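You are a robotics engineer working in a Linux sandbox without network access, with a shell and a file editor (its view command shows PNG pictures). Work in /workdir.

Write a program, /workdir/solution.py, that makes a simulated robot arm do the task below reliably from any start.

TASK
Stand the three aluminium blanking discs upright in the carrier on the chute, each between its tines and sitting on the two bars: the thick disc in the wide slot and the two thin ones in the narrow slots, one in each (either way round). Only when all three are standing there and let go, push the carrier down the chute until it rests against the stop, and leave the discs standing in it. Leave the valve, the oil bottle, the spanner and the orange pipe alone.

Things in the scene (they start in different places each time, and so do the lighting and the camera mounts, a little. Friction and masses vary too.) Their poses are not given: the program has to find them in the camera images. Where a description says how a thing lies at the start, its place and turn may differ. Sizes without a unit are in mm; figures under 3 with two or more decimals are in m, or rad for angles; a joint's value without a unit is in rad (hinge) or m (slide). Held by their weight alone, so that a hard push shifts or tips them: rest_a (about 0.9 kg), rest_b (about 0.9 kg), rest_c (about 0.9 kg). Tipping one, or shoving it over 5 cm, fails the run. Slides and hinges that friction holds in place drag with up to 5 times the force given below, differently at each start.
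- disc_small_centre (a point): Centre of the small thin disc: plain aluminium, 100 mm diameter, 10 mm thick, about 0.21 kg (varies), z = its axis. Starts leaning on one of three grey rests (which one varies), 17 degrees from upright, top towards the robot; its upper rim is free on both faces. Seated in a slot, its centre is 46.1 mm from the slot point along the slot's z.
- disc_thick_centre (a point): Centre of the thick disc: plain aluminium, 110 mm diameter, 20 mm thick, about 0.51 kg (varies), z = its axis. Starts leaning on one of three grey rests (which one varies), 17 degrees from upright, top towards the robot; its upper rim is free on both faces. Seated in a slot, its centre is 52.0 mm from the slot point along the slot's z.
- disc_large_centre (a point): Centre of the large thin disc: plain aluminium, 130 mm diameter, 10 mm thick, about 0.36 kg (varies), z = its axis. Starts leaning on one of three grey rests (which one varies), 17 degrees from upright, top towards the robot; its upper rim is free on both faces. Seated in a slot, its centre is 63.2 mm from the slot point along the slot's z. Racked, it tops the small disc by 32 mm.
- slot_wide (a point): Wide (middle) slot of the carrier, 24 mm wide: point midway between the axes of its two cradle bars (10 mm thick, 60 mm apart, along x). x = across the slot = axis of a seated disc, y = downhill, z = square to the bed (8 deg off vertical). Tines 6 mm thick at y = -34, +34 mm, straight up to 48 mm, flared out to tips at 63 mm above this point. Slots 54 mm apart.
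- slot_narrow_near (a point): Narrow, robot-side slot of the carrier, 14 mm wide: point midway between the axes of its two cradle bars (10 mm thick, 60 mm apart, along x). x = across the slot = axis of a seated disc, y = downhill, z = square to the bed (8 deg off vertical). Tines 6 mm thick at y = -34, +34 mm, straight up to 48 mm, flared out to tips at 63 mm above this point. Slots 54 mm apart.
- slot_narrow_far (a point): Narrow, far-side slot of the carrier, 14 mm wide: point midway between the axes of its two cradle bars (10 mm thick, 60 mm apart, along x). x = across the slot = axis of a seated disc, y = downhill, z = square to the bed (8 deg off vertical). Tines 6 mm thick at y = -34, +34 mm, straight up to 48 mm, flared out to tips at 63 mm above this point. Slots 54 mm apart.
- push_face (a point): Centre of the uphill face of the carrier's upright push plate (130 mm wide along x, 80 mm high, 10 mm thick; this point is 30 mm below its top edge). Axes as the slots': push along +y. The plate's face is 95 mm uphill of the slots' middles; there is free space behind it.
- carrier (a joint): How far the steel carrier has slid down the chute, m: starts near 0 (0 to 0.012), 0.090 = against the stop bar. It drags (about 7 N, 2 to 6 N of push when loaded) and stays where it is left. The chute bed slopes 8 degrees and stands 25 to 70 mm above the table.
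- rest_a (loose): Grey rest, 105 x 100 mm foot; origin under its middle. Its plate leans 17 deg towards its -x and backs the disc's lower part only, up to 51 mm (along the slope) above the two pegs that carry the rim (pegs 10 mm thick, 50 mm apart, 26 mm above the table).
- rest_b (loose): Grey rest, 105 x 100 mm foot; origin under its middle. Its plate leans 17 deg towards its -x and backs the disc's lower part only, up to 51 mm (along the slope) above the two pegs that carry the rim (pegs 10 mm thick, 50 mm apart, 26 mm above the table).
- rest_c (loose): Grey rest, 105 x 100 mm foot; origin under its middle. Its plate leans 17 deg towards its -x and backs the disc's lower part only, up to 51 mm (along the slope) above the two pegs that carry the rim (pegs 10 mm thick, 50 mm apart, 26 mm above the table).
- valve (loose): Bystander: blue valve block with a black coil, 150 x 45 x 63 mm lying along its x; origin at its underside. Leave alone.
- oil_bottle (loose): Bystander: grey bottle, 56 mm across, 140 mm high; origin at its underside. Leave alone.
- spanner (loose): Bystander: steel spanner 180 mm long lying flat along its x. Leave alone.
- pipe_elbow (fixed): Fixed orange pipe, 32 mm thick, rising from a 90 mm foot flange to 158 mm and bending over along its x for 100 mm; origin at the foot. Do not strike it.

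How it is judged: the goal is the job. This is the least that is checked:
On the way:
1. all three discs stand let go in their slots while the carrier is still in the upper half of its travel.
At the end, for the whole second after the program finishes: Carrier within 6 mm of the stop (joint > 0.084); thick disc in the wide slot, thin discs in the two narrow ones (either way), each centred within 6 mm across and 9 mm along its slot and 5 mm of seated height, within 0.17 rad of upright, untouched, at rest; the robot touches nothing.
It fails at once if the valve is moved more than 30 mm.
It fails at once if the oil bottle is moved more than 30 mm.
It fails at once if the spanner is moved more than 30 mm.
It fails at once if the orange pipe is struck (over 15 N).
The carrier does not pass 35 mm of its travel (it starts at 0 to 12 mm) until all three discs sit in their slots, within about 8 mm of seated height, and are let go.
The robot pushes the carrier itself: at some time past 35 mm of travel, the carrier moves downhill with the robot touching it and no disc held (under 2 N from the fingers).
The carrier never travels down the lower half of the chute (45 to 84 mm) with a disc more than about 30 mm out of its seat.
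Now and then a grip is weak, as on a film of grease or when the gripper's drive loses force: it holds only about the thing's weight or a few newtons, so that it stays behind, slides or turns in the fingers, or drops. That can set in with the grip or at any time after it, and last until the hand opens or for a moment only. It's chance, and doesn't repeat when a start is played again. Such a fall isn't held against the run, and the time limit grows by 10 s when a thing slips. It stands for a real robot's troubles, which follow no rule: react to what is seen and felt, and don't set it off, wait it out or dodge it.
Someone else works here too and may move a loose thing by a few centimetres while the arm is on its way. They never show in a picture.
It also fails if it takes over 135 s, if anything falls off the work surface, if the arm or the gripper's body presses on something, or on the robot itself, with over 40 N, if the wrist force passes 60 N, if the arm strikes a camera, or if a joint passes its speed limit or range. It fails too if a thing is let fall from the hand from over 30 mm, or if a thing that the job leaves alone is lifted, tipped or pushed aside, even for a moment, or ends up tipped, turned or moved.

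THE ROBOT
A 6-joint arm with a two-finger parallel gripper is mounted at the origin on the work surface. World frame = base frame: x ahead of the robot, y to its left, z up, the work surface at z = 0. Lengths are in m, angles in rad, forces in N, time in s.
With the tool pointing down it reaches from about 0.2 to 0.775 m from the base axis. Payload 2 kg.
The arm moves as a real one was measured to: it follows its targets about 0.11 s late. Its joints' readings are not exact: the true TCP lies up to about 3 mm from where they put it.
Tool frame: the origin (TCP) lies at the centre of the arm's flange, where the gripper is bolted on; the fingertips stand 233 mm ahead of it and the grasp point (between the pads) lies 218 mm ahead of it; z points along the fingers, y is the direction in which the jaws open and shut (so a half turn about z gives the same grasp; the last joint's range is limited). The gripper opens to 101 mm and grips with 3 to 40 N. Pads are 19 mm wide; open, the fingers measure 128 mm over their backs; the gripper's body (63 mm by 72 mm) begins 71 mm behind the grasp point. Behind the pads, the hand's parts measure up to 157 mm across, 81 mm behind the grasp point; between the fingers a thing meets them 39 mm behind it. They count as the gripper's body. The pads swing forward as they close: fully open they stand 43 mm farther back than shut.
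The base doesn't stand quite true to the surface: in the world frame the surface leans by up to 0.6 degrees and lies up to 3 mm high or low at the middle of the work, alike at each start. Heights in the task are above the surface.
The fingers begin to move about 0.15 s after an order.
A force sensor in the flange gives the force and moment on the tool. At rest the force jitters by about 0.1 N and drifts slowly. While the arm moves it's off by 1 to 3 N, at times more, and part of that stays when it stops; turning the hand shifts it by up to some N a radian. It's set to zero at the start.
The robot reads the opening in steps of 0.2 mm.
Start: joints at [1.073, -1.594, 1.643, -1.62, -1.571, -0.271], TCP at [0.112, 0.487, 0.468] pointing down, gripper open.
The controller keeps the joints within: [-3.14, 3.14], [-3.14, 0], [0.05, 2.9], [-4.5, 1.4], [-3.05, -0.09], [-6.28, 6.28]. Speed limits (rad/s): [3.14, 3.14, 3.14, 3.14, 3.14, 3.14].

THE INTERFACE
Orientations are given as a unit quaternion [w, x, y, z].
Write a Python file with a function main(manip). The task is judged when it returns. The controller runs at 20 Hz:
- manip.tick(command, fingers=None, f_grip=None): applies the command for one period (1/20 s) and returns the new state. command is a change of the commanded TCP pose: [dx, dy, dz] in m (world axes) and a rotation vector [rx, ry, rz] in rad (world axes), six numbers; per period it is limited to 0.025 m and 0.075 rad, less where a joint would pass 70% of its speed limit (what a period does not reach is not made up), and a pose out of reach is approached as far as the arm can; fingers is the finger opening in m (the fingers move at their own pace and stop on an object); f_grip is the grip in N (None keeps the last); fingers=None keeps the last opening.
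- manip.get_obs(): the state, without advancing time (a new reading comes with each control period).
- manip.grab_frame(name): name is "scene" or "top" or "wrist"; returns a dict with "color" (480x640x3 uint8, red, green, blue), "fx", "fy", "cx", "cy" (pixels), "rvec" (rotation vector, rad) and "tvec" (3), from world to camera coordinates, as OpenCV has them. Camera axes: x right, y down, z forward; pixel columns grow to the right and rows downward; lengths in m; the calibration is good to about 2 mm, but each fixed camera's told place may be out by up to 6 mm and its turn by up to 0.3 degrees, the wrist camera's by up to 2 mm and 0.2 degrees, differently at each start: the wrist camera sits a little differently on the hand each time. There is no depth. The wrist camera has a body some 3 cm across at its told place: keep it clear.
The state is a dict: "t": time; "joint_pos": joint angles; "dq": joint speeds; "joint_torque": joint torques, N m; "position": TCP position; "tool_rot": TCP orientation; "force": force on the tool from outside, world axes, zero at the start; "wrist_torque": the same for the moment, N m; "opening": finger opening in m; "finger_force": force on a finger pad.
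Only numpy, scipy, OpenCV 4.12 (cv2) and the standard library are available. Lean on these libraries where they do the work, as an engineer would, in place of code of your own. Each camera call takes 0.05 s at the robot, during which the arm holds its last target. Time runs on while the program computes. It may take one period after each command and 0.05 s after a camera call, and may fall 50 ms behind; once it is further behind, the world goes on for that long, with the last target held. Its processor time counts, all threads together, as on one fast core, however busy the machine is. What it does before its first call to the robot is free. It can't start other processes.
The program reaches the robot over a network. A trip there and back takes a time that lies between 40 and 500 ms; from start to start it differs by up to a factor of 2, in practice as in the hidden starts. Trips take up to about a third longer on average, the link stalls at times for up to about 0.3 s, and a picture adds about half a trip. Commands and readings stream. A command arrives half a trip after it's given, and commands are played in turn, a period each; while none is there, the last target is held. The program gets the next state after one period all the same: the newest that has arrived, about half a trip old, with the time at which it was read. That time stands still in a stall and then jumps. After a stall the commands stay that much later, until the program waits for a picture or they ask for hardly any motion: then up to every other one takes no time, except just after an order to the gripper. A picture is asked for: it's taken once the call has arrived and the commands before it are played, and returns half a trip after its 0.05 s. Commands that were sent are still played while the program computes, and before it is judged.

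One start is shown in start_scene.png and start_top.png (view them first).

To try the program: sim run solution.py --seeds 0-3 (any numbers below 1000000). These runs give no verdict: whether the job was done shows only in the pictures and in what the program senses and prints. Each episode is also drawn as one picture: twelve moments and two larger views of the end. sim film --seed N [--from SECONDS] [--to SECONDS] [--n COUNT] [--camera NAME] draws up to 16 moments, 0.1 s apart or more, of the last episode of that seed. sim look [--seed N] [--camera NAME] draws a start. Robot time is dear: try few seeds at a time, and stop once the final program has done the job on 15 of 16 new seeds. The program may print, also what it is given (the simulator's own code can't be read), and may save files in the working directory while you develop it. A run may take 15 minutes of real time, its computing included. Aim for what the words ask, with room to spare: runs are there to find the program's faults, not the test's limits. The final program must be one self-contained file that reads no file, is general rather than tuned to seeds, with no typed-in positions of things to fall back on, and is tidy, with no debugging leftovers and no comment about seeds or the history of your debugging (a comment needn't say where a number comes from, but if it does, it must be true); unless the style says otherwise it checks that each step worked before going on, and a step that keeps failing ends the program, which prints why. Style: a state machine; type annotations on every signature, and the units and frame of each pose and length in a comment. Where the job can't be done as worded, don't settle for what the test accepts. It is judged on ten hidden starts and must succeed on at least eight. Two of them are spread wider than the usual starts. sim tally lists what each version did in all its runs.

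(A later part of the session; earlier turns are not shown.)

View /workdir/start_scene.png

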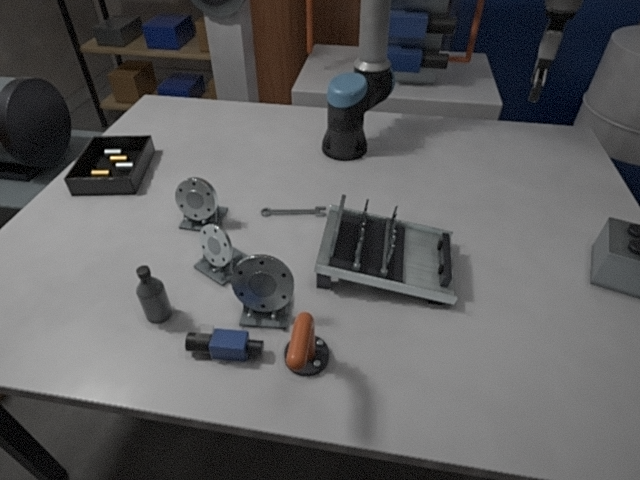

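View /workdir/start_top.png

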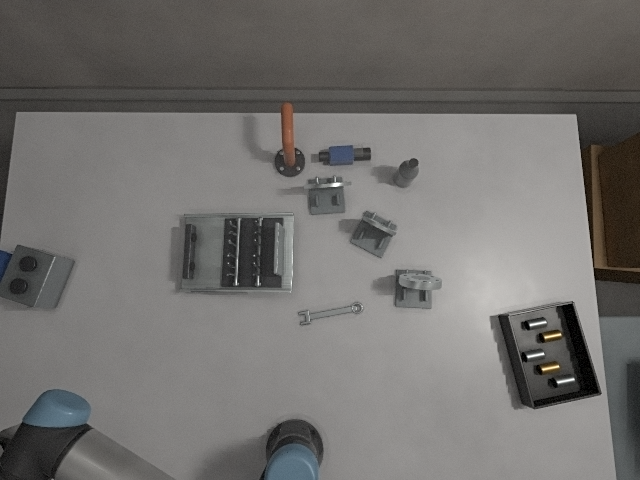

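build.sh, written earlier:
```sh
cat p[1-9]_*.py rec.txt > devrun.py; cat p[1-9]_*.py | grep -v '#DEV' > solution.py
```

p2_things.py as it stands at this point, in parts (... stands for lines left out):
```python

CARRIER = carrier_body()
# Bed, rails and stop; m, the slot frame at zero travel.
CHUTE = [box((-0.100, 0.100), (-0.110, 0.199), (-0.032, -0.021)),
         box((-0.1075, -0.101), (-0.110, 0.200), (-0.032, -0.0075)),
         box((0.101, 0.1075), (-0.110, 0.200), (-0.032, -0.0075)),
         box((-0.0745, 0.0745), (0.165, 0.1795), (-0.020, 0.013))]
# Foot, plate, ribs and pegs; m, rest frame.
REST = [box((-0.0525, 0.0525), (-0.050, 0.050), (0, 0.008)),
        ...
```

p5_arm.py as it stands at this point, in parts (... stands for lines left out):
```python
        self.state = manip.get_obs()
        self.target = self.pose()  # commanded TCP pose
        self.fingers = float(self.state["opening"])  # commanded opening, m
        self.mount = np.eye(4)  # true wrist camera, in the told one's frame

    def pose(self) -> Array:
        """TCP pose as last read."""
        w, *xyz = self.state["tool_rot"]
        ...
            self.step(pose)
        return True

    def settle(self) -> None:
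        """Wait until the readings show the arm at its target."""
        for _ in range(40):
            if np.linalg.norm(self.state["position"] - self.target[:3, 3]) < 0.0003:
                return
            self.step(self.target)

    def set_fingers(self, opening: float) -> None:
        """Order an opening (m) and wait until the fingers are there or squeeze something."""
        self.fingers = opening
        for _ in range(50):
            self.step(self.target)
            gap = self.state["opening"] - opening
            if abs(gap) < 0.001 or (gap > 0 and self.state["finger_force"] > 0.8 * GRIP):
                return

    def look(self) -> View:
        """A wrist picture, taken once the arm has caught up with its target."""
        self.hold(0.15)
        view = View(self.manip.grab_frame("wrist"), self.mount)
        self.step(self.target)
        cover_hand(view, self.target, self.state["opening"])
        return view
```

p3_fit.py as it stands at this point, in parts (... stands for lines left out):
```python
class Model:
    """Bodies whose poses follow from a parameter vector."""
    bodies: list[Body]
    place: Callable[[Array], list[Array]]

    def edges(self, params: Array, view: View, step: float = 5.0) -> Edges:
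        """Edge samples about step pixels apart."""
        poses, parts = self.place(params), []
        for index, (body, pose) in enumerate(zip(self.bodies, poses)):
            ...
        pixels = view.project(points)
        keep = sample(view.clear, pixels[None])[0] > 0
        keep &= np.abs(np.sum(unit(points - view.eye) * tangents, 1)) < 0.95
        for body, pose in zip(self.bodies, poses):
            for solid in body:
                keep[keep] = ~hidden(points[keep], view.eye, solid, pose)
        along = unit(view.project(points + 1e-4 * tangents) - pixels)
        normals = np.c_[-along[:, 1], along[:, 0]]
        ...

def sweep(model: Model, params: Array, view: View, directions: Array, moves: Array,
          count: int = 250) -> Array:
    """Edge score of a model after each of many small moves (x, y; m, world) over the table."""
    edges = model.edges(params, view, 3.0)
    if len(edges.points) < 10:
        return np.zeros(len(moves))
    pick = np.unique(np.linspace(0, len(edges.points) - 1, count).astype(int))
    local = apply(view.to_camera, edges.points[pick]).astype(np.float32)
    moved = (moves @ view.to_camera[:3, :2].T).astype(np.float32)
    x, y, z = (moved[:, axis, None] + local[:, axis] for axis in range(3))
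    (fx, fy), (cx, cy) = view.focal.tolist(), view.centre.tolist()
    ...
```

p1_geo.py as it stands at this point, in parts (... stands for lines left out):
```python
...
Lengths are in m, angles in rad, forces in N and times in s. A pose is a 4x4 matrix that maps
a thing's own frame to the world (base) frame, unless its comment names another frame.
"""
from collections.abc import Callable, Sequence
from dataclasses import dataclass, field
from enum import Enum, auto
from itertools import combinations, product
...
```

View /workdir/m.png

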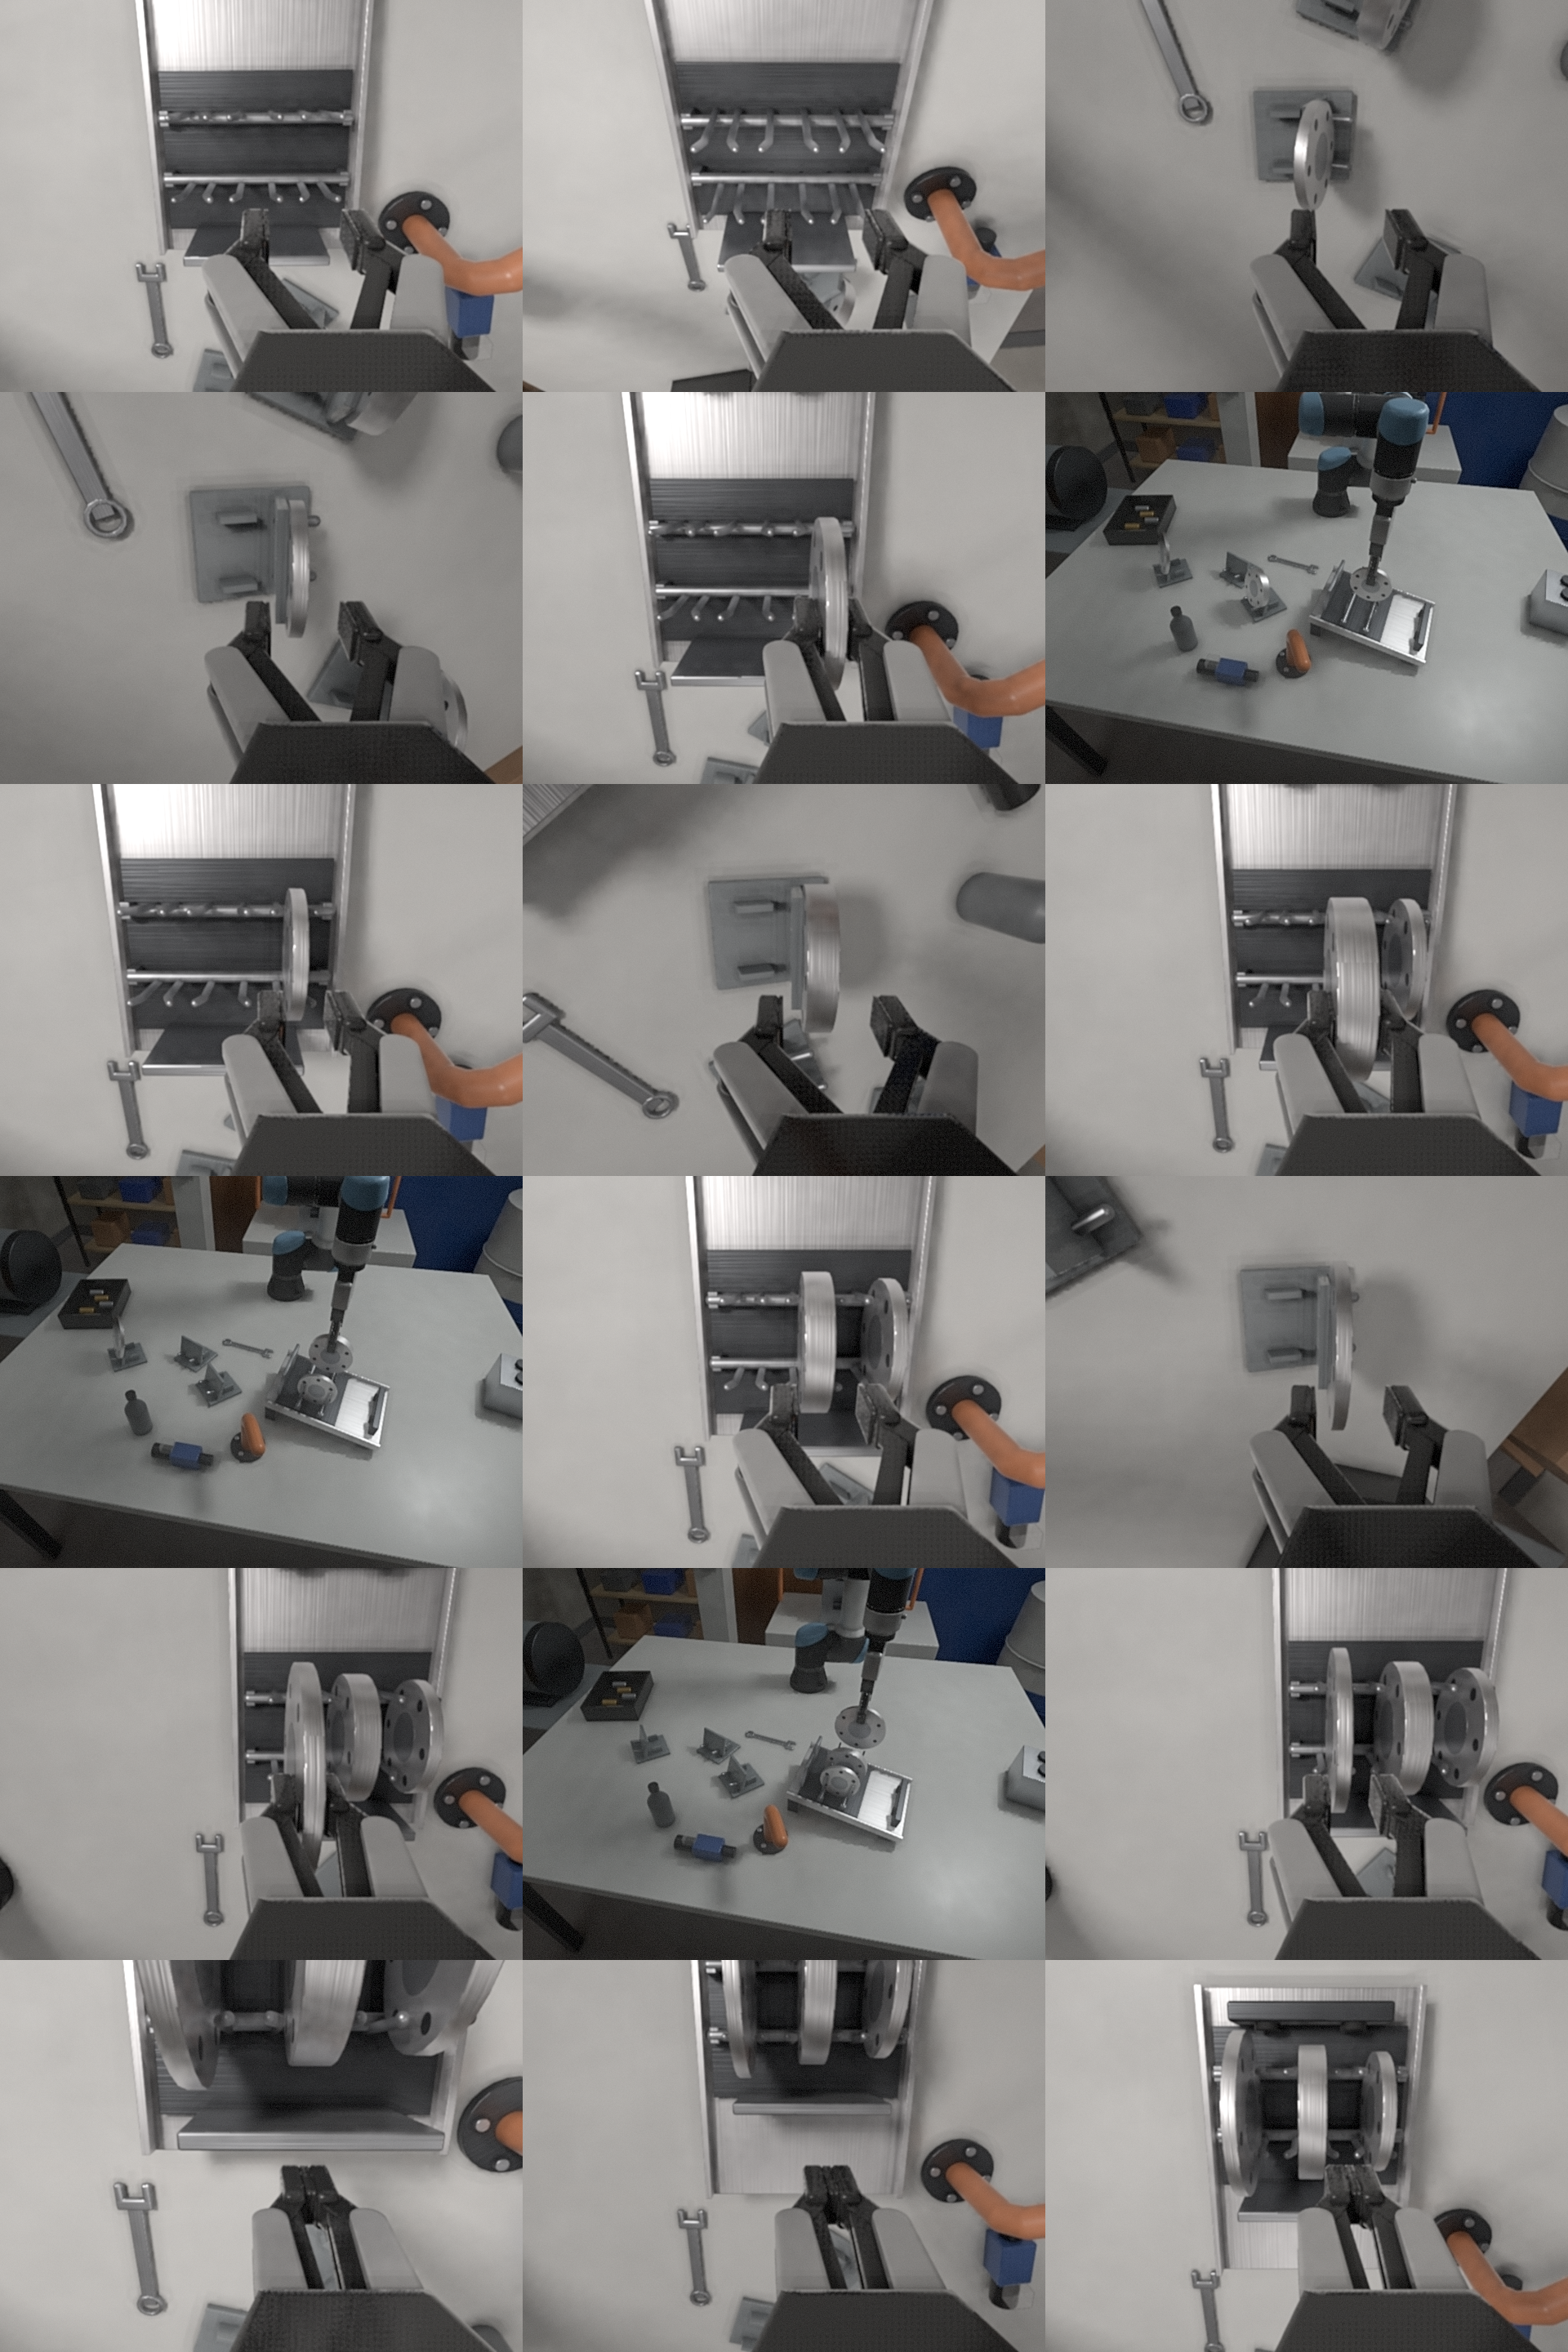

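```bash
cd /workdir; python3 - <<'E'
s=open('p2_things.py').read()
s=s.replace("(-0.110, 0.199)","(-0.1095, 0.200)").replace("(-0.110, 0.200)","(-0.1095, 0.2005)").replace("(0.165, 0.1795)","(0.1655, 0.180)")
open('p2_things.py','w').write(s)
s=open('p5_arm.py').read()
s=s[:s.index("    def settle")]+'''    def settle(self) -> None:
        """Wait until the readings show the arm at its target, or at rest short of it."""
        sent = self.state["t"]
        while self.state["t"] < sent + MAX_LAG and self.shortfall() > 0.0008:
            self.step(self.target)

    def shortfall(self) -> float:
        """Distance from the TCP as last read to its target, m."""
        return float(np.linalg.norm(self.state["position"] - self.target[:3, 3]))

    def feels(self, baseline: Array, limit: float) -> Callable[[], bool]:
        """A test for the force leaving baseline (N, world axes) by more than limit (N)."""
        return lambda: np.linalg.norm(self.state["force"] - baseline) > limit

    def set_fingers(self, opening: float) -> None:
        """Order an opening (m) and wait until the fingers are there or squeeze something."""
        self.fingers, sent = opening, self.state["t"]
        while self.state["t"] < sent + MAX_LAG + 0.6:
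            gap = self.state["opening"] - opening
            if abs(gap) < 0.001 or (gap > 0 and self.state["finger_force"] > 0.7 * GRIP):
                return
            self.step(self.target)

    def calibrate(self) -> bool:
        """Measure how the wrist camera sits on the hand, with the fingers fully open."""
        frame = self.manip.grab_frame("wrist")
        mount = measure_mount(frame, self.pose(), self.state["opening"])
        if mount is None:
            return False
        self.mount = mount
        self.tool_in_camera = View(frame, mount).to_camera @ self.pose()
        return True

    def look(self) -> View:
        """A wrist picture, taken once the arm has caught up with its target."""
        self.hold(0.15)
        view = View(self.manip.grab_frame("wrist"), self.mount)
        self.step(self.target)
        self.settle()
        if self.shortfall() > 0.002 and np.abs(self.state["dq"]).max() < 0.01:
            self.target = self.pose()  # the controller dropped part of a move
        cover_hand(view, view.pose @ self.tool_in_camera, self.state["opening"])
        return view

'''
s=s.replace("in the told one's frame\n","in the told one's frame\n        self.tool_in_camera = np.eye(4)  # TCP pose, true wrist camera's frame\n").replace("FAST =","MAX_LAG = 1.3  # s, at worst, from a command to a reading of its effect\nFAST =",1)
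open('p5_arm.py','w').write(s)
E
cat >> p4_see.py <<'E'

def refine_disc(disc: Disc, pose: Array, starts: Sequence[Array], spread: Array,
                views: Sequence[View], others: Sequence[tuple[Body, Array]] = ()) -> tuple[Array, float]:
    """A disc's play about pose, and its support; others are bodies, with poses, that may hide it."""
    model = Model([disc.body()], lambda p: [pose @ play(p)], others)
    starts = sorted(starts, key=lambda p: -support(model, p, views))[:3]
    fits = [fit(model, start, spread, views, (4, 3, 2)) for start in starts]
    return max(((p, support(model, p, views)) for p in fits), key=lambda pair: pair[1])


def slide_in_hand(disc: Disc, pose: Array, view: View) -> Array:
    """How far (m, disc frame) a disc has slid between the pads from its pose as gripped."""
    model = Model([disc.body()], lambda p: [pose @ shift(0, *p)])
    moves = square_grid(0.028, 0.001) - (0, 0.014)  # m, y and z
    scores = sweep(model, np.zeros(2), view, view.directions(1.0), moves @ pose[:3, 1:3].T, 400)
    starts = [moves[scores.argmax()], *((0, z) for z in np.arange(-0.03, 0.005, 0.006))]
    fits = [fit(model, np.array(start), np.full(2, 0.01), [view], (6, 3, 2)) for start in starts]
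    return np.r_[0, max(fits, key=lambda p: support(model, p, [view]))]

E
python3 - <<'E'
s=open('/workdir/p3_fit.py').read()
s=s.replace("list[Array]]\n\n    def edges","list[Array]]\n    screens: Sequence[tuple[Body, Array]] = ()  # other bodies, with poses, that may hide them\n\n    def edges")
s=s.replace("        for body, pose in zip(self.bodies, poses):\n            for solid in body:\n                keep","        for body, pose in (*zip(self.bodies, poses), *self.screens):\n            for solid in body:\n                keep")
s=s.replace("small moves (x, y; m, world) over the table","small moves (x, y or x, y, z; m, world)").replace("view.to_camera[:3, :2].T","view.to_camera[:3, :moves.shape[1]].T")
open('/workdir/p3_fit.py','w').write(s)
E
cat > p6_job.py <<'E'

# ---------------------------------------------------------------------------- the job

MAX_TRIES = 4
STANDOFF = 0.060  # m, up a disc's face from the grasp: the fingertips are then 20 mm off its rim
ENTRY = 0.042  # m above the seat: a disc is between the tines, but clear of the bars even if it slid
CREEP_FROM = 0.005  # m above the seat
PUSH_Z = PUSH_TOP_Z - 0.022  # of the fingertips on the push plate, m, slot frame
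PUSH_LIMIT = 48.0  # N
SEEN = 0.35  # least support at which a thing counts as seen


class State(Enum):
    CALIBRATE = auto()
    SURVEY = auto()
    MEASURE_CHUTE = auto()
    SIGHT = auto()
    AIM = auto()
    GRASP = auto()
    LIFT = auto()
    CARRY = auto()
    SEAT = auto()
    RELEASE = auto()
    RECOVER = auto()
    INSPECT = auto()
    PUSH = auto()
    DONE = auto()


class GiveUp(Exception):
    """The job cannot go on; the message says why."""


def grip_on(disc: Disc) -> Array:
    """TCP pose that grips a disc by its upper rim, disc frame."""
    return shift(z=disc.radius - GRIP_DEPTH + GRASP_Z) @ HAND


class Job:
    """The state machine. Each state is the method of the same name, and returns the next state."""

    def __init__(self, manip: Any) -> None:
        self.arm = Arm(manip)
        self.chute = np.zeros(7)  # the chute's parameters
        self.rests: dict[Disc, Array] = {}  # footing of each disc's rest
        self.racked: dict[Disc, Array] = {}  # pose of each racked disc, slot frame
        self.disc = DISCS[0]  # the disc being worked on
        self.pick = np.eye(4)  # its pose where it is picked up
        self.sighting: View | None = None  # its picture from above
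        self.failures: Counter[tuple[Disc, str]] = Counter()

    def run(self) -> None:
        state = State.CALIBRATE
        while state is not State.DONE:
            state = getattr(self, state.name.lower())()

    # ------------------------------------------------------------------------ helpers

    def retry(self, state: State, trouble: str) -> State:
        """Go to state to mend a trouble, unless it keeps coming back."""
        self.failures[self.disc, trouble] += 1
        if self.failures[self.disc, trouble] >= MAX_TRIES:
            raise GiveUp(f"{trouble} ({MAX_TRIES} times)")
        print(f"{self.arm.state['t']:.1f} s: {trouble}")
        return state

    def slots(self) -> Array:
        """Pose of the slot frame."""
        return chute_poses(self.chute)[1]

    def holding(self) -> bool:
        return abs(self.arm.state["opening"] - self.disc.thickness) < 0.003

    def travel(self, *poses: Array) -> None:
        """Raise the empty hand clear of the scene, then pass through TCP poses."""
        rise = max(0.0, TRAVEL_Z + 0.02 - apply(self.arm.target, TIP_Z * UP)[2])  # m
        self.arm.move(self.arm.target @ shift(z=-rise), *poses)

    def over_seat(self, height: float, slide: Array = np.zeros(3)) -> Array:
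        """TCP pose that has the disc height (m) above its seat, after a slide (m, disc frame)."""
        upright = self.slots() @ self.disc.seat() @ shift(z=height) @ turn(x=SLOPE)
        return upright @ shift(*-slide) @ grip_on(self.disc)

    def pusher(self, travel: float, height: float = PUSH_Z) -> Array:
        """TCP pose with the shut fingertips on the push face at travel and height (m, slot frame)."""
        face = chute_poses(self.chute)[0] @ shift(0, PUSH_FACE_Y + travel, height)
        return face @ turn(x=SLOPE) @ shift(0, -PAD_HALF_WIDTH, TIP_Z) @ HAND

    def check_seated(self, disc: Disc, view: View) -> bool:
        """Whether the view shows a disc seated in its slot; keeps self.racked up to date."""
        self.racked.pop(disc, None)
        slots = self.slots()
        others = [(CARRIER, slots), *((other.body(), slots @ pose) for other, pose in self.racked.items())]
        starts = [np.array([x, 0, 0, lean, 0]) for x, lean in product((-0.002, 0, 0.002), (-0.06, 0, 0.06))]
        found, mark = refine_disc(disc, slots @ disc.seat(), starts, PLAY_SPREAD, [view], others)
        say('seated?', disc.name, found*1000, mark) #DEV
        if mark > SEEN and (np.abs(found) < (0.005, 0.005, 0.004, 0.15, 0.15)).all():
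            self.racked[disc] = disc.seat() @ play(found)
        return disc in self.racked

    def next_disc(self) -> State:
        waiting = [disc for disc in DISCS if disc not in self.racked]
        if not waiting:
            return State.INSPECT
        self.disc = waiting[0]
        return State.SIGHT

    # ------------------------------------------------------------------------ states

    def calibrate(self) -> State:
        """Measure the wrist camera's mount against the fingertips."""
        if not self.arm.calibrate():
            return self.retry(State.CALIBRATE, "the wrist camera does not show the fingertips")
        return State.SURVEY

    def survey(self) -> State:
        """Find the chute and the discs roughly, in the fixed cameras."""
        top, scene = (View(self.arm.manip.grab_frame(name)) for name in ("top", "scene"))
        self.chute, mark = find_chute(top)
        if mark < SEEN:
            return self.retry(State.SURVEY, "the chute is not found")
        self.rests = find_rests(DISCS, top, scene, self.chute)
        if not self.rests:
            return self.retry(State.SURVEY, "the discs are not all found")
        return State.MEASURE_CHUTE

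    def measure_chute(self) -> State:
        """Measure the chute and the carrier from two wrist pictures."""
        self.arm.fingers, views = 0.038, []
        middle = footing(self.chute) @ shift(0.02, 0.01, CHUTE_FRAME[2, 3])
        for tilt in (-0.35, 0.0):
            self.travel(middle @ turn(x=tilt) @ shift(z=0.385) @ HAND)
            views.append(self.arm.look())
        rough = [locate(CHUTE_MODEL, self.chute, CHUTE_SPREAD, view, 0.025, (0,)) for view in views]
        start = max(rough, key=lambda params: support(CHUTE_MODEL, params, views))
        chute = fit(CHUTE_MODEL, start, CHUTE_SPREAD, views, (8, 5, 3, 2))
        say('chute', chute*1000, support(CHUTE_MODEL, chute, views, 0), support(CHUTE_MODEL, chute, views, 1)) #DEV
        if min(support(CHUTE_MODEL, chute, views, body) for body in (0, 1)) < SEEN:
            return self.retry(State.MEASURE_CHUTE, "the wrist camera does not show the carrier")
        self.chute = chute
        return self.next_disc()

    def locate_rest(self, disc: Disc, guess: Array, view: View) -> tuple[Array, float]:
        """Footing of a rest that may have been moved from guess, and the support for disc on it."""
        model = rest_model(disc)
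        fits = [locate(model, guess, FOOTING_SPREAD, view, 0.07, np.arange(-0.42, 0.43, 0.07)),
                locate(model, guess, FOOTING_SPREAD, view, 0.025, (0,))]
        marks = [np.sqrt(support(model, p, [view], 0) * support(model, p, [view], 1)) for p in fits]
        return fits[np.argmax(marks)], max(marks)

    def sight(self) -> State:
        """Look down on the disc's rest, and make sure which disc is on it."""
        self.arm.fingers = self.disc.thickness + 0.028
        guess = self.rests[self.disc]
        self.travel(footing(guess) @ shift(0.015, -0.02, 0.445) @ HAND)
        self.sighting = self.arm.look()
        found = {disc: self.locate_rest(disc, guess, self.sighting)
                 for disc in DISCS if disc not in self.racked}
        seen = max(found, key=lambda disc: found[disc][1])
        rest, mark = found[seen]
        say('sight', self.disc.name, rest*1000, (rest-guess)[:3]*1000, np.array([m for _,m in found.values()])) #DEV
        if mark < SEEN:
            return self.retry(State.RECOVER, f"the {self.disc.name} is not seen on its rest")
        self.rests[self.disc], self.rests[seen] = self.rests[seen], rest
        if seen is not self.disc:
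            return self.retry(State.SIGHT, f"this rest does not hold the {self.disc.name}")
        return State.AIM

    def aim(self) -> State:
        """Line the fingers up just off the rim and look again, in case the rest was moved."""
        disc, guess = self.disc, self.rests[self.disc]
        self.arm.move(footing(guess) @ disc.on_rest() @ shift(z=STANDOFF) @ grip_on(disc), speed=0.25)
        view = self.arm.look()
        rest, mark = self.locate_rest(disc, guess, view)
        if mark < SEEN:
            return self.retry(State.SIGHT, f"the {disc.name} is not seen under the fingers")
        self.rests[disc] = rest
        if np.hypot(*(rest - guess)[:2]) > 0.004 or abs(rest[2] - guess[2]) > 0.06:
            return self.retry(State.SIGHT, f"the {disc.name} has been moved")
        views = [self.sighting, view]
        base = footing(fit(rest_model(disc), rest, FOOTING_SPREAD, views, (3, 2)))
        found, _ = refine_disc(disc, base @ disc.on_rest(), [NO_PLAY], PLAY_SPREAD, views, [(REST, base)])
        say('aim', (rest-guess)[:4]*1000, mark, found*1000, _) #DEV
        self.pick = base @ disc.on_rest() @ play(found)
        return State.GRASP

    def grasp(self) -> State:
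        """Slide the fingers down both faces and close them."""
        arm, disc = self.arm, self.disc
        clear = self.pick @ shift(z=STANDOFF - 0.005) @ grip_on(disc)
        bump = arm.feels(arm.state["force"], 8.0)
        if arm.move(clear, self.pick @ grip_on(disc), speed=0.08, until=bump):
            arm.settle()
        if bump():
            arm.move(clear, ramp=0.1)
            return self.retry(State.SIGHT, f"the fingers met something on the way to the {disc.name}")
        arm.set_fingers(0.0)
        say('closed', arm.state['opening'], arm.state['finger_force']) #DEV
        if not self.holding() or arm.state["finger_force"] < 0.5 * GRIP:
            arm.set_fingers(disc.thickness + 0.028)
            return self.retry(State.SIGHT, f"no firm grip on the {disc.name}")
        return State.LIFT

    def slide(self) -> Array:
        """Look at how far (m, disc frame) the disc has slid in the fingers."""
        view = self.arm.look()
        gripped = view.pose @ self.arm.tool_in_camera @ np.linalg.inv(grip_on(self.disc))
        return slide_in_hand(self.disc, gripped, view)

    def lift(self) -> State:
        """Lift the disc off the pegs and check that it came along; if not, set it back."""
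        arm, disc, height = self.arm, self.disc, 0.012  # m, up the disc's face
        arm.move(self.pick @ shift(0.001, 0, height) @ grip_on(disc), speed=0.08, ramp=0.3)
        slide = self.slide()
        say('lift', slide*1000, arm.state['opening'], arm.state['finger_force']) #DEV
        if self.holding() and np.linalg.norm(slide) < 0.005 and arm.state["finger_force"] > 0.5 * GRIP:
            return State.CARRY
        arm.move(self.pick @ shift(z=np.clip(0.001 - slide[2], 0, height)) @ grip_on(disc), speed=0.03)
        arm.set_fingers(disc.thickness + 0.028)
        return self.retry(State.SIGHT, f"the {disc.name} slips in the fingers")

    def carry(self) -> State:
        """Take the disc up, across, and down between the tips of its tines."""
        arm, disc = self.arm, self.disc
        rise = (TRAVEL_Z + disc.radius - self.pick[2, 3]) / self.pick[2, 2]  # m, up the disc's face
        above = TRAVEL_Z + disc.radius - (self.slots() @ disc.seat())[2, 3]  # m, over the seat
        arm.move(self.pick @ shift(0.002, 0, rise) @ grip_on(disc), self.over_seat(above),
                 self.over_seat(ENTRY), until=lambda: not self.holding())
        return State.SEAT

    def seat(self) -> State:
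        """Lower the disc, allowing for any slide, until the bars take its weight."""
        arm, disc = self.arm, self.disc
        slide = self.slide()
        say('entry', slide*1000, arm.state['opening'], arm.state['finger_force'], arm.state['force']) #DEV
        if not self.holding():
            return self.retry(State.RECOVER, f"the {disc.name} has dropped from the fingers")
        hanging = arm.hold(0.1)
        if not arm.move(self.over_seat(CREEP_FROM, slide), speed=0.06, ramp=0.3, until=arm.feels(hanging, 12.0)):
            arm.move(self.over_seat(ENTRY), ramp=0.1)
            return self.retry(State.SEAT, f"the {disc.name} catches in its slot")
        bears = lambda: (arm.state["force"] - hanging)[2] > 3.0 or not self.holding()
        arm.move(self.over_seat(-0.004, slide), speed=0.004, ramp=0.0, until=bears)
        for _ in range(round(MAX_LAG / PERIOD)):
            if not bears():
                arm.hold(PERIOD)
        height = (arm.pose() - self.over_seat(0, slide))[:3, 3] @ self.slots()[:3, 2]  # m
        say('touch', height*1000, arm.state['force']-hanging, arm.state['finger_force']) #DEV
        if self.holding() and height > 0.004:
            arm.move(self.over_seat(height + 0.008, slide), ramp=0.1)
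            return self.retry(State.SEAT, f"the {disc.name} stops short of its seat")
        arm.move(self.over_seat(height, slide), ramp=0.0)
        return State.RELEASE

    def release(self) -> State:
        """Let go, draw the fingers up, and check that the disc stands in its slot."""
        self.arm.set_fingers(self.disc.thickness + 0.018)
        self.arm.move(shift(z=0.075) @ self.arm.target, speed=0.2)
        if not self.check_seated(self.disc, self.arm.look()):
            return self.retry(State.RECOVER, f"the {self.disc.name} is not seen seated")
        return self.next_disc()

    def recover(self) -> State:
        """Find a disc that is not where it should be."""
        self.arm.fingers = 0.038
        self.travel(self.over_seat(0.085))
        if self.check_seated(self.disc, self.arm.look()):
            return self.next_disc()
        self.travel(shift(0.2, 0.45, 0.46) @ HAND) #DEV
        self.arm.hold(.3); self.arm.manip.grab_frame('top'); self.arm.manip.grab_frame('scene') #DEV
        return State.SIGHT

    def inspect(self) -> State:
        """Check from above that all the discs stand, and how far the carrier has travelled."""
        self.travel(self.slots() @ turn(x=SLOPE) @ shift(0.02, -0.01, 0.39) @ HAND)
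        self.arm.fingers = 0.0
        view = self.arm.look()
        loaded = Model(CHUTE_MODEL.bodies, chute_poses,
                       [(disc.body(), self.slots() @ pose) for disc, pose in self.racked.items()])
        self.chute = fit(loaded, self.chute, CHUTE_SPREAD * np.r_[np.full(6, 0.05), 1], [view], (8, 5, 3, 2))
        say('inspect', self.chute*1000, support(loaded, self.chute, [view], 1)) #DEV
        for self.disc in DISCS:
            if not self.check_seated(self.disc, view):
                return self.retry(State.RECOVER, f"the {self.disc.name} is not seen seated")
        if self.chute[6] > FULL_TRAVEL - 0.003:
            return State.DONE
        if self.chute[6] > FULL_TRAVEL / 3:
            return self.retry(State.PUSH, "the carrier is short of the stop")
        return State.PUSH

    def push(self) -> State:
        """Push the carrier with the shut fingertips, slowly at the end, until the stop is felt."""
        arm, behind = self.arm, self.chute[6] - 0.012  # m of travel
        downhill = self.slots()[:3, 1]

        def reached() -> float:
            """Travel (m) that the fingertips have got to."""
            return (arm.pose() - self.pusher(0))[:3, 3] @ downhill

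        arm.move(self.pusher(behind - 0.005, 0.16), self.pusher(behind), speed=0.25)
        arm.settle()
        free = arm.hold(0.15)
        if arm.move(self.pusher(FULL_TRAVEL - 0.003), speed=0.03, until=arm.feels(free, PUSH_LIMIT)):
            arm.hold(MAX_LAG - 0.4)
            drag = arm.hold(0.2)
            left = FULL_TRAVEL - reached()  # m
            say('pushed', left*1000, drag-free) #DEV
            stopped = lambda: (drag - arm.state["force"]) @ downhill > 4.0 or arm.feels(free, PUSH_LIMIT)()
            arm.move(self.pusher(FULL_TRAVEL - 0.004 + left), speed=0.01, ramp=0.0)
            arm.move(self.pusher(FULL_TRAVEL + 0.002 + left), speed=0.0012, ramp=0.0, until=stopped)
        end = reached()
        say('end', end*1000, arm.state['force']-free) #DEV
        arm.move(self.pusher(end - 0.012), speed=0.1, ramp=0.1)
        if end < FULL_TRAVEL / 3:
            return self.retry(State.INSPECT, "the carrier does not move")
        return State.INSPECT


def main(manip: Any) -> None:
    cv2.setNumThreads(1)
    job = Job(manip)
    try:
        job.run()
        print("Done: the discs stand in the carrier, and the carrier is at the stop.")
    except GiveUp as reason:
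        print(f"Stopped: {reason}.")
E
sed -i 's/^from collections.abc/from collections import Counter\n&/; s/import dataclass, field/import dataclass/' p1_geo.py; sh build.sh; time sim run devrun.py --seeds 1-4
```

```text
seed 1: ran (106.97 s, 4.46 s of it while the program computed)
  peaks (forces smoothed over 0.04 s; joint_speed as a share of its limit): {'wrist_N': 14.91, 'joint_speed': 0.39}
  printed:
    7.2 f4 chute [525.54 316.98 184.64   0.22  -4.17   1.4    5.8 ] 0.6075 0.4896
    9.7 f5 sight small disc [ 567.07   49.73 -251.17   -0.11   -1.49   -1.96] [  1.53 -10.21  -8.55] [0.62 0.27 0.33]
    11.9 f6 aim [ 0.49 -0.32  3.7  -0.95] 0.5903 [ 0.04 -0.17 -0.17 -4.05 -2.99] 0.6076
    14.6 f6 closed 0.0093 26.5894
    15.8 f7 lift [ 0.  -0.6 -1.8] 0.0093 25.9196
    18.7 f8 entry [ 0.   -0.5  -1.41] 0.0093 25.8661 [ 1.44  1.41 -2.12]
    21.8 f8 touch -1.1717 [-0.18 -0.62  3.68] 26.5152
    24.2 f9 seated? small disc [  3.1    0.16   0.37 -72.42  34.34] 0.694
    27.2 f10 sight thick disc [ 550.59 -271.43   18.84   -0.33   -0.09   -4.41] [  2.77 -11.01  -4.35] [0.59 0.26]
    29.3 f11 aim [ 0.96 -0.31  6.23 -0.71] 0.5322 [-0.16 -0.31 -0.43 -3.03 -3.59] 0.5301
    31.9 f11 closed 0.0194 27.5982
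    33.2 f12 lift [ 0.   -0.57 -2.6 ] 0.0194 26.8637
    37.0 f13 entry [ 0.   -0.28 -1.53] 0.0194 26.7714 [ 1.65  1.55 -4.25]
    40.5 f13 touch -2.9012 [-1.34  1.74  4.97] 27.5769
    42.9 f14 seated? thick disc [-0.44  0.34 -1.45 -5.41 -2.25] 0.6222
    45.5 f15 sight large disc [ 489.28 -117.48  130.68   -0.33    0.59   -6.75] [ 2.78 -9.77  4.92] [0.49]
    47.3 f16 aim [ 1.28  0.14  0.86 -0.91] 0.4725 [ 0.03 -0.52  0.27 -5.19 -4.15] 0.4723
    49.9 f16 closed 0.0093 26.5147
    51.2 f17 lift [ 0.   -0.61 -3.59] 0.0093 26.0091
    54.6 f18 entry [ 0.   -0.25 -2.76] 0.0093 25.9711 [ 1.05  2.06 -4.14]
    57.9 f18 touch -2.3276 [0.15 2.03 3.87] 26.5825
    60.4 f19 seated? large disc [-0.54  0.9  -0.9  -8.74 -0.24] 0.5725
    61.8 f20 inspect [525.74 317.06 185.7    0.19  -4.18   1.4    6.12] 0.5948
    61.8 f20 seated? small disc [-0.74 -0.08 -0.34 -9.6   1.79] 0.6274
    61.8 f20 seated? thick disc [-0.47  0.04 -1.33 -7.8   0.42] 0.9003
    61.8 f20 seated? large disc [-1.01 -0.17 -1.95 -1.27  0.42] 0.5515
    68.4 f20 pushed 3.4549 [ 3.94 -3.43 -0.55]
    71.3 f20 end 91.3107 [ 4.05 -7.34  0.81]
    73.2 f21 inspect [525.69 317.1  183.83   0.2   -4.18   1.4   10.59] 0.1715
    73.2 f21 seated? small disc [  0.22  -0.29   0.05 -82.76   0.48] 0.0819
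    73.2 s: the small disc is not seen seated
    74.6 f22 seated? small disc [  0.6    0.45   0.14 -59.06  17.43] 0.1181
    80.5 f25 sight small disc [ 566.53   49.68 -250.12   -0.61   -3.62   -1.5 ] [-1.03  0.28 -2.65] [0.26]
    80.5 s: the small disc is not seen on its rest
    82.8 f26 seated? small disc [  1.03   0.12   0.2  -24.66  28.  ] 0.129
    88.7 f29 sight small disc [ 566.68   49.69 -252.81   -0.24   -2.84   -0.58] [-0.88  0.29 -5.33] [0.28]
    88.7 s: the small disc is not seen on its rest
    91.1 f30 seated? small disc [  0.96  -0.03   0.26 -61.91  11.62] 0.1236
    97.1 f33 sight small disc [ 566.64   49.68 -250.83   -0.24   -3.05   -0.77] [-0.92  0.28 -3.35] [0.26]
    97.1 s: the small disc is not seen on its rest
    99.4 f34 seated? small disc [  0.58   0.3   -0.14 -29.46  19.94] 0.116
    105.3 f37 sight small disc [ 566.77   49.71 -252.98   -0.04   -2.75   -0.01] [-0.79  0.3  -5.5 ] [0.27]
    Stopped: the small disc is not seen on its rest (4 times).
    d/r_5591.pkl
seed 2: ran (103.85 s, 4.48 s of it while the program computed)
  peaks (forces smoothed over 0.04 s; joint_speed as a share of its limit): {'wrist_N': 19.54, 'joint_speed': 0.39}
  printed:
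    7.1 f4 chute [ 506.39  124.21 -162.08    0.64   -1.18   -2.26    0.16] 0.5083 0.6046
    9.5 f5 sight small disc [ 462.53 -189.68 -918.36   -1.04   -0.54   -0.41] [-9.77 -1.08  3.86] [0.57 0.3  0.32]
    11.9 f6 aim [ 0.01 -0.5  -0.13 -1.11] 0.5566 [ 0.26 -0.12  0.09 -7.54  0.87] 0.6066
    14.4 f6 closed 0.0093 26.3021
    15.7 f7 lift [ 0.   -0.3   0.15] 0.0093 25.8232
    18.4 f8 entry [ 0.   -0.03  0.3 ] 0.0093 25.7986 [ 0.29  0.33 -1.35]
    21.4 f8 touch -0.6645 [-0.62  1.41  4.76] 26.6845
    23.8 f9 seated? small disc [  3.96   0.55  -0.09 -80.94  33.09] 0.673
    26.4 f10 sight thick disc [ 586.   -343.76 -172.6    -0.29   -1.42   -4.11] [-8.74 -0.54 -9.8 ] [0.5  0.24]
    28.4 f11 aim [ 0.85  0.03  2.93 -0.67] 0.524 [ 0.08 -0.01 -0.04 -5.63 -1.84] 0.5663
    30.9 f11 closed 0.0194 27.0655
    32.2 f12 lift [ 0.   -0.39 -0.88] 0.0194 26.6891
    35.5 f13 entry [0.   0.08 0.93] 0.0194 26.6832 [ 0.09  0.04 -4.52]
    38.6 f13 touch -1.2257 [0.36 1.6  3.57] 27.1806
    41.0 f14 seated? thick disc [  3.16   0.54  -1.56 -63.48  15.42] 0.68
    42.9 f15 sight large disc [ 691.72   13.75 -354.85    2.06   -1.58   -5.52] [-9.02 -1.27 -3.75] [0.44]
    44.7 f16 aim [-0.98 -3.18  0.62 -1.17] 0.3997 [  0.27   1.72  -1.46 -12.27  -9.43] 0.5299
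    47.2 f16 closed 0.0093 26.3999
    48.5 f17 lift [ 0.    0.16 -2.24] 0.0093 25.8631
    50.8 f18 entry [0.   0.33 1.32] 0.0093 25.8768 [ 0.44 -0.34 -3.  ]
    53.7 f18 touch -0.4597 [-0.55  1.7   3.33] 26.5006
    55.9 f19 seated? large disc [ 0.01  0.7  -0.83 -2.03 -2.05] 0.6565
    57.3 f20 inspect [ 506.65  124.24 -161.17    0.62   -1.19   -2.26    0.37] 0.5662
    57.3 f20 seated? small disc [-0.44  0.39 -0.37 -5.61  3.4 ] 0.644
    57.3 f20 seated? thick disc [-0.36  0.28 -0.86 -0.01 -0.86] 0.8574
    57.3 f20 seated? large disc [-0.   -0.05 -2.3  -0.5  -0.6 ] 0.6022
    64.1 f20 pushed 3.5843 [-0.98 -9.35  2.72]
    66.6 f20 end 90.8156 [ -2.99 -13.12   4.94]
    68.3 f21 inspect [ 506.63  124.33 -162.78    0.67   -1.19   -2.26    0.25] 0.1919
    68.3 f21 seated? small disc [  2.77  -0.58   0.3   59.56 -10.95] 0.1087
    68.3 s: the small disc is not seen seated
    69.7 f22 seated? small disc [  3.24   1.31  -0.01 -73.73  30.32] 0.1566
    75.9 f25 sight small disc [ 461.97 -189.51 -921.77   -3.37    0.64    0.17] [-0.57  0.67 -3.28] [0.28]
    75.9 s: the small disc is not seen on its rest
    78.3 f26 seated? small disc [  3.17   1.23  -0.05 -74.31  29.85] 0.1528
    84.6 f29 sight small disc [ 462.09 -189.54 -921.84   -2.95    0.76    0.14] [-0.45  0.63 -3.35] [0.27]
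    84.6 s: the small disc is not seen on its rest
    87.0 f30 seated? small disc [  3.11   1.04   0.01 -74.38  29.95] 0.1559
    93.4 f33 sight small disc [ 462.49 -189.42 -920.42   -1.89    0.63   -0.08] [-0.05  0.76 -1.94] [0.28]
    93.4 s: the small disc is not seen on its rest
    95.8 f34 seated? small disc [  3.22   0.6    0.12 -73.18  31.34] 0.1485
    102.1 f37 sight small disc [ 462.21 -189.7  -922.26   -2.8     1.61    0.51] [-0.32  0.48 -3.77] [0.29]
    Stopped: the small disc is not seen on its rest (4 times).
    d/r_30613.pkl
seed 3: ran (120.83 s, 4.43 s of it while the program computed)
  peaks (forces smoothed over 0.04 s; joint_speed as a share of its limit): {'wrist_N': 17.79, 'joint_speed': 0.41}
  printed:
    7.6 f4 chute [520.98 274.37  35.61   0.7   -5.98   0.27   7.67] 0.5851 0.5948
    11.4 f5 sight small disc [ 520.59 -474.69 -438.11    0.64   -0.94   -1.54] [-4.7   4.78  2.33] [0.56 0.29 0.36]
    13.7 f6 aim [ 0.44  0.61 -1.91  0.24] 0.5433 [ 0.18 -0.2  -0.22 -8.43  0.96] 0.616
    16.4 f6 closed 0.0093 26.6286
    17.8 f7 lift [ 0.   -0.6  -3.39] 0.0093 26.0671
    22.0 f8 entry [ 0.   -0.29 -1.42] 0.0093 26.0073 [-0.57 -0.26 -3.16]
    25.2 f8 touch -1.7518 [-0.78 -0.26  3.68] 26.667
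    27.7 f9 seated? small disc [  3.42   0.12  -0.24 -84.84  13.07] 0.6812
    30.7 f10 sight thick disc [ 602.64 -304.48 -527.53    0.02   -0.09   -1.79] [-5.11  4.37 -2.33] [0.53 0.2 ]
    32.9 f11 aim [ 1.6  -1.74 10.08 -2.94] 0.5733 [-0.23 -0.15 -0.12 -2.   -5.88] 0.5787
    35.5 f11 closed 0.0194 27.869
    36.9 f12 lift [ 0.   -0.58 -3.47] 0.0194 26.9516
    40.5 f13 entry [ 0.   -0.23 -1.38] 0.0194 26.9626 [-0.37 -0.02 -4.87]
    44.0 f13 touch -2.9389 [-0.48  0.12  3.11] 27.3554
    46.4 f14 seated? thick disc [  2.54   0.26  -1.47 -61.97  17.22] 0.69
    49.0 f15 sight large disc [ 603.5  -131.35  147.63    1.31    0.51   -6.4 ] [-4.16  3.57  6.41] [0.55]
    50.9 f16 aim [ 2.79 -0.13  4.61 -4.18] 0.5001 [-0.07 -0.35 -0.02 -2.22 -2.59] 0.5794
    53.6 f16 closed 0.0093 27.2265
    55.0 f17 lift [ 0.   -0.65 -3.08] 0.0093 26.4929
    58.2 f18 entry [ 0.   -0.27 -1.18] 0.0093 26.4369 [-0.02 -0.12 -4.27]
    61.6 f18 touch -2.5086 [-0.66  0.15  4.68] 27.1735
    64.1 f19 seated? large disc [-0.5   0.41 -1.32 -0.54 -0.95] 0.6618
    65.6 f20 inspect [521.08 274.34  35.39   0.64  -5.98   0.27   7.8 ] 0.5678
    65.6 f20 seated? small disc [-0.9  -0.16 -1.   -2.98 -1.47] 0.6783
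    65.6 f20 seated? thick disc [-1.07  0.11 -0.02  1.69  0.83] 0.9051
    65.6 f20 seated? large disc [-0.47 -0.43 -1.83  0.34  2.15] 0.6793
    72.4 f20 pushed 3.6364 [-0.25 -8.17  5.5 ]
    74.9 f20 end 90.8182 [ -1.05 -12.66   7.46]
    76.8 f21 inspect [520.83 274.34  35.86   0.64  -5.99   0.27  10.42] 0.2992
    76.8 f21 seated? small disc [  2.23  -0.07   0.05  55.35 -16.91] 0.0838
    76.8 s: the small disc is not seen seated
    78.2 f22 seated? small disc [  1.69  -0.42   0.07 -76.81 -10.78] 0.1496
    85.7 f25 sight small disc [ 519.77 -475.42 -451.72   -2.07   -1.54   -0.97] [ -1.25  -1.34 -11.7 ] [0.28]
    85.7 s: the small disc is not seen on its rest
    89.5 f26 seated? small disc [  0.68  -0.41  -0.03 -78.73 -30.77] 0.154
    96.9 f29 sight small disc [ 519.87 -475.55 -449.6    -2.12   -1.21   -0.37] [-1.16 -1.47 -9.58] [0.29]
    96.9 s: the small disc is not seen on its rest
    100.6 f30 seated? small disc [  1.27  -0.62  -0.01 -78.6  -14.61] 0.1598
    108.0 f33 sight small disc [ 519.71 -475.38 -453.45   -2.13   -1.79   -1.35] [ -1.32  -1.3  -13.44] [0.27]
    108.0 s: the small disc is not seen on its rest
    111.8 f34 seated? small disc [  1.27   0.18   0.02 -76.12 -20.43] 0.146
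    119.2 f37 sight small disc [ 519.87 -475.44 -452.44   -2.07   -1.45   -0.68] [ -1.16  -1.36 -12.42] [0.27]
    Stopped: the small disc is not seen on its rest (4 times).
    d/r_18722.pkl
seed 4: ran (106.21 s, 4.64 s of it while the program computed)
  peaks (forces smoothed over 0.04 s; joint_speed as a share of its limit): {'wrist_N': 15.91, 'joint_speed': 0.4}
  printed:
    7.4 f4 chute [ 575.01  261.99 -162.18    0.83   -2.87    2.08    1.93] 0.5542 0.5611
    9.6 f5 sight small disc [589.46  44.88  15.72   0.46  -0.1   -2.  ] [2.48 0.6  8.54] [0.52 0.27 0.25]
    11.8 f6 aim [ 1.06 -0.46  3.89 -2.14] 0.5032 [-0.04 -0.17  0.15 -0.63  0.17] 0.6408
    14.3 f6 closed 0.0093 26.4197
    15.5 f7 lift [ 0.   -0.81 -3.93] 0.0093 25.8343
    18.1 f8 entry [ 0.   -0.74 -6.04] 0.009 34.5083 [ 0.66  0.25 -1.27]
    21.5 f8 touch -2.7415 [-1.15 -0.5   3.41] 35.0219
    23.7 f9 seated? small disc [  2.75  -0.04  -0.06 -78.97  20.28] 0.6798
    27.0 f10 sight thick disc [ 548.59 -414.63 -313.12    0.79   -0.85   -3.91] [ 4.95 -1.41  3.14] [0.47 0.26]
    28.9 f11 aim [ 0.81  0.01 18.8  -0.53] 0.4602 [-0.28 -0.72 -0.83 -1.56 -9.39] 0.5506
    31.4 f11 closed 0.0194 28.256
    34.1 f12 lift [ 0.   -0.89 -3.03] 0.0194 27.0807
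    38.0 f13 entry [ 0.   -0.61 -1.75] 0.0194 27.0008 [ 0.54  0.37 -6.54]
    41.4 f13 touch -3.0346 [-0.1  0.8  3.6] 27.5577
    43.6 f14 seated? thick disc [  2.42   0.17  -1.57 -63.28  12.15] 0.6858
    46.3 f15 sight large disc [ 621.17 -250.54 -337.83    0.51   -2.73   -7.25] [ 3.46 -2.7   1.62] [0.45]
    48.1 f16 aim [ 1.67 -1.74  1.68 -4.01] 0.4416 [ 0.11 -0.01  0.9  -5.33 -4.3 ] 0.5504
    50.7 f16 closed 0.0093 26.9783
    51.9 f17 lift [ 0.   -0.67 -4.16] 0.0093 26.2454
    55.2 f18 entry [ 0.   -0.4  -2.45] 0.0093 26.1945 [ 0.59  0.24 -4.41]
    58.8 f18 touch -3.4472 [0.43 1.53 3.82] 26.7212
    61.0 f19 seated? large disc [-0.87  0.61 -0.23 -4.69 -0.3 ] 0.7123
    62.4 f20 inspect [ 574.93  262.01 -160.13    0.77   -2.88    2.08    1.97] 0.6374
    62.4 f20 seated? small disc [-1.07 -0.   -0.29 -8.55 -0.28] 0.7056
    62.4 f20 seated? thick disc [-0.58  0.06 -0.13 -4.83 -1.13] 0.9027
    62.4 f20 seated? large disc [-0.71 -0.12 -2.67 -2.81 -0.83] 0.649
    69.2 f20 pushed 3.7215 [ 1.06 -8.68  4.41]
    71.8 f20 end 91.0259 [ -0.04 -12.59   6.24]
    73.5 f21 inspect [ 574.87  262.1  -159.62    0.76   -2.88    2.08    2.21] 0.15
    73.5 f21 seated? small disc [ 3.39 -1.12  0.32 46.93 26.5 ] 0.1101
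    73.5 s: the small disc is not seen seated
    74.8 f22 seated? small disc [  1.43   0.37  -0.04 -73.22  -7.54] 0.1344
    80.7 f25 sight small disc [590.74  46.31  61.39   0.95  -0.37  -3.73] [ 0.22  1.89 41.77] [0.27]
    80.7 s: the small disc is not seen on its rest
    82.8 f26 seated? small disc [  1.14   0.86  -0.11 -77.05 -14.32] 0.1461
    88.7 f29 sight small disc [590.6   46.36  55.95   1.5   -0.63  -3.65] [ 0.08  1.94 36.34] [0.27]
    88.7 s: the small disc is not seen on its rest
    90.7 f30 seated? small disc [  2.59   1.24   0.13 -65.    17.16] 0.124
    96.6 f33 sight small disc [590.7   46.44  56.57   1.82  -0.43  -4.09] [ 0.18  2.02 36.95] [0.27]
    96.6 s: the small disc is not seen on its rest
    98.7 f34 seated? small disc [  2.92   0.1    0.14 -61.59  23.8 ] 0.1301
    104.6 f37 sight small disc [590.81  44.93  51.33  -2.12  -1.72  -3.97] [ 0.29  0.51 31.72] [0.26]
    Stopped: the small disc is not seen on its rest (4 times).
    d/r_64506.pkl
seed 1 drawn, picture: /workdir/pics/film_17_1.png
seed 2 drawn, picture: /workdir/pics/film_17_2.png
seed 3 drawn, picture: /workdir/pics/film_17_3.png
seed 4 drawn, picture: /workdir/pics/film_17_4.png
4 run

real	1m29.327s
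user	0m0.023s
sys	0m0.009s
```

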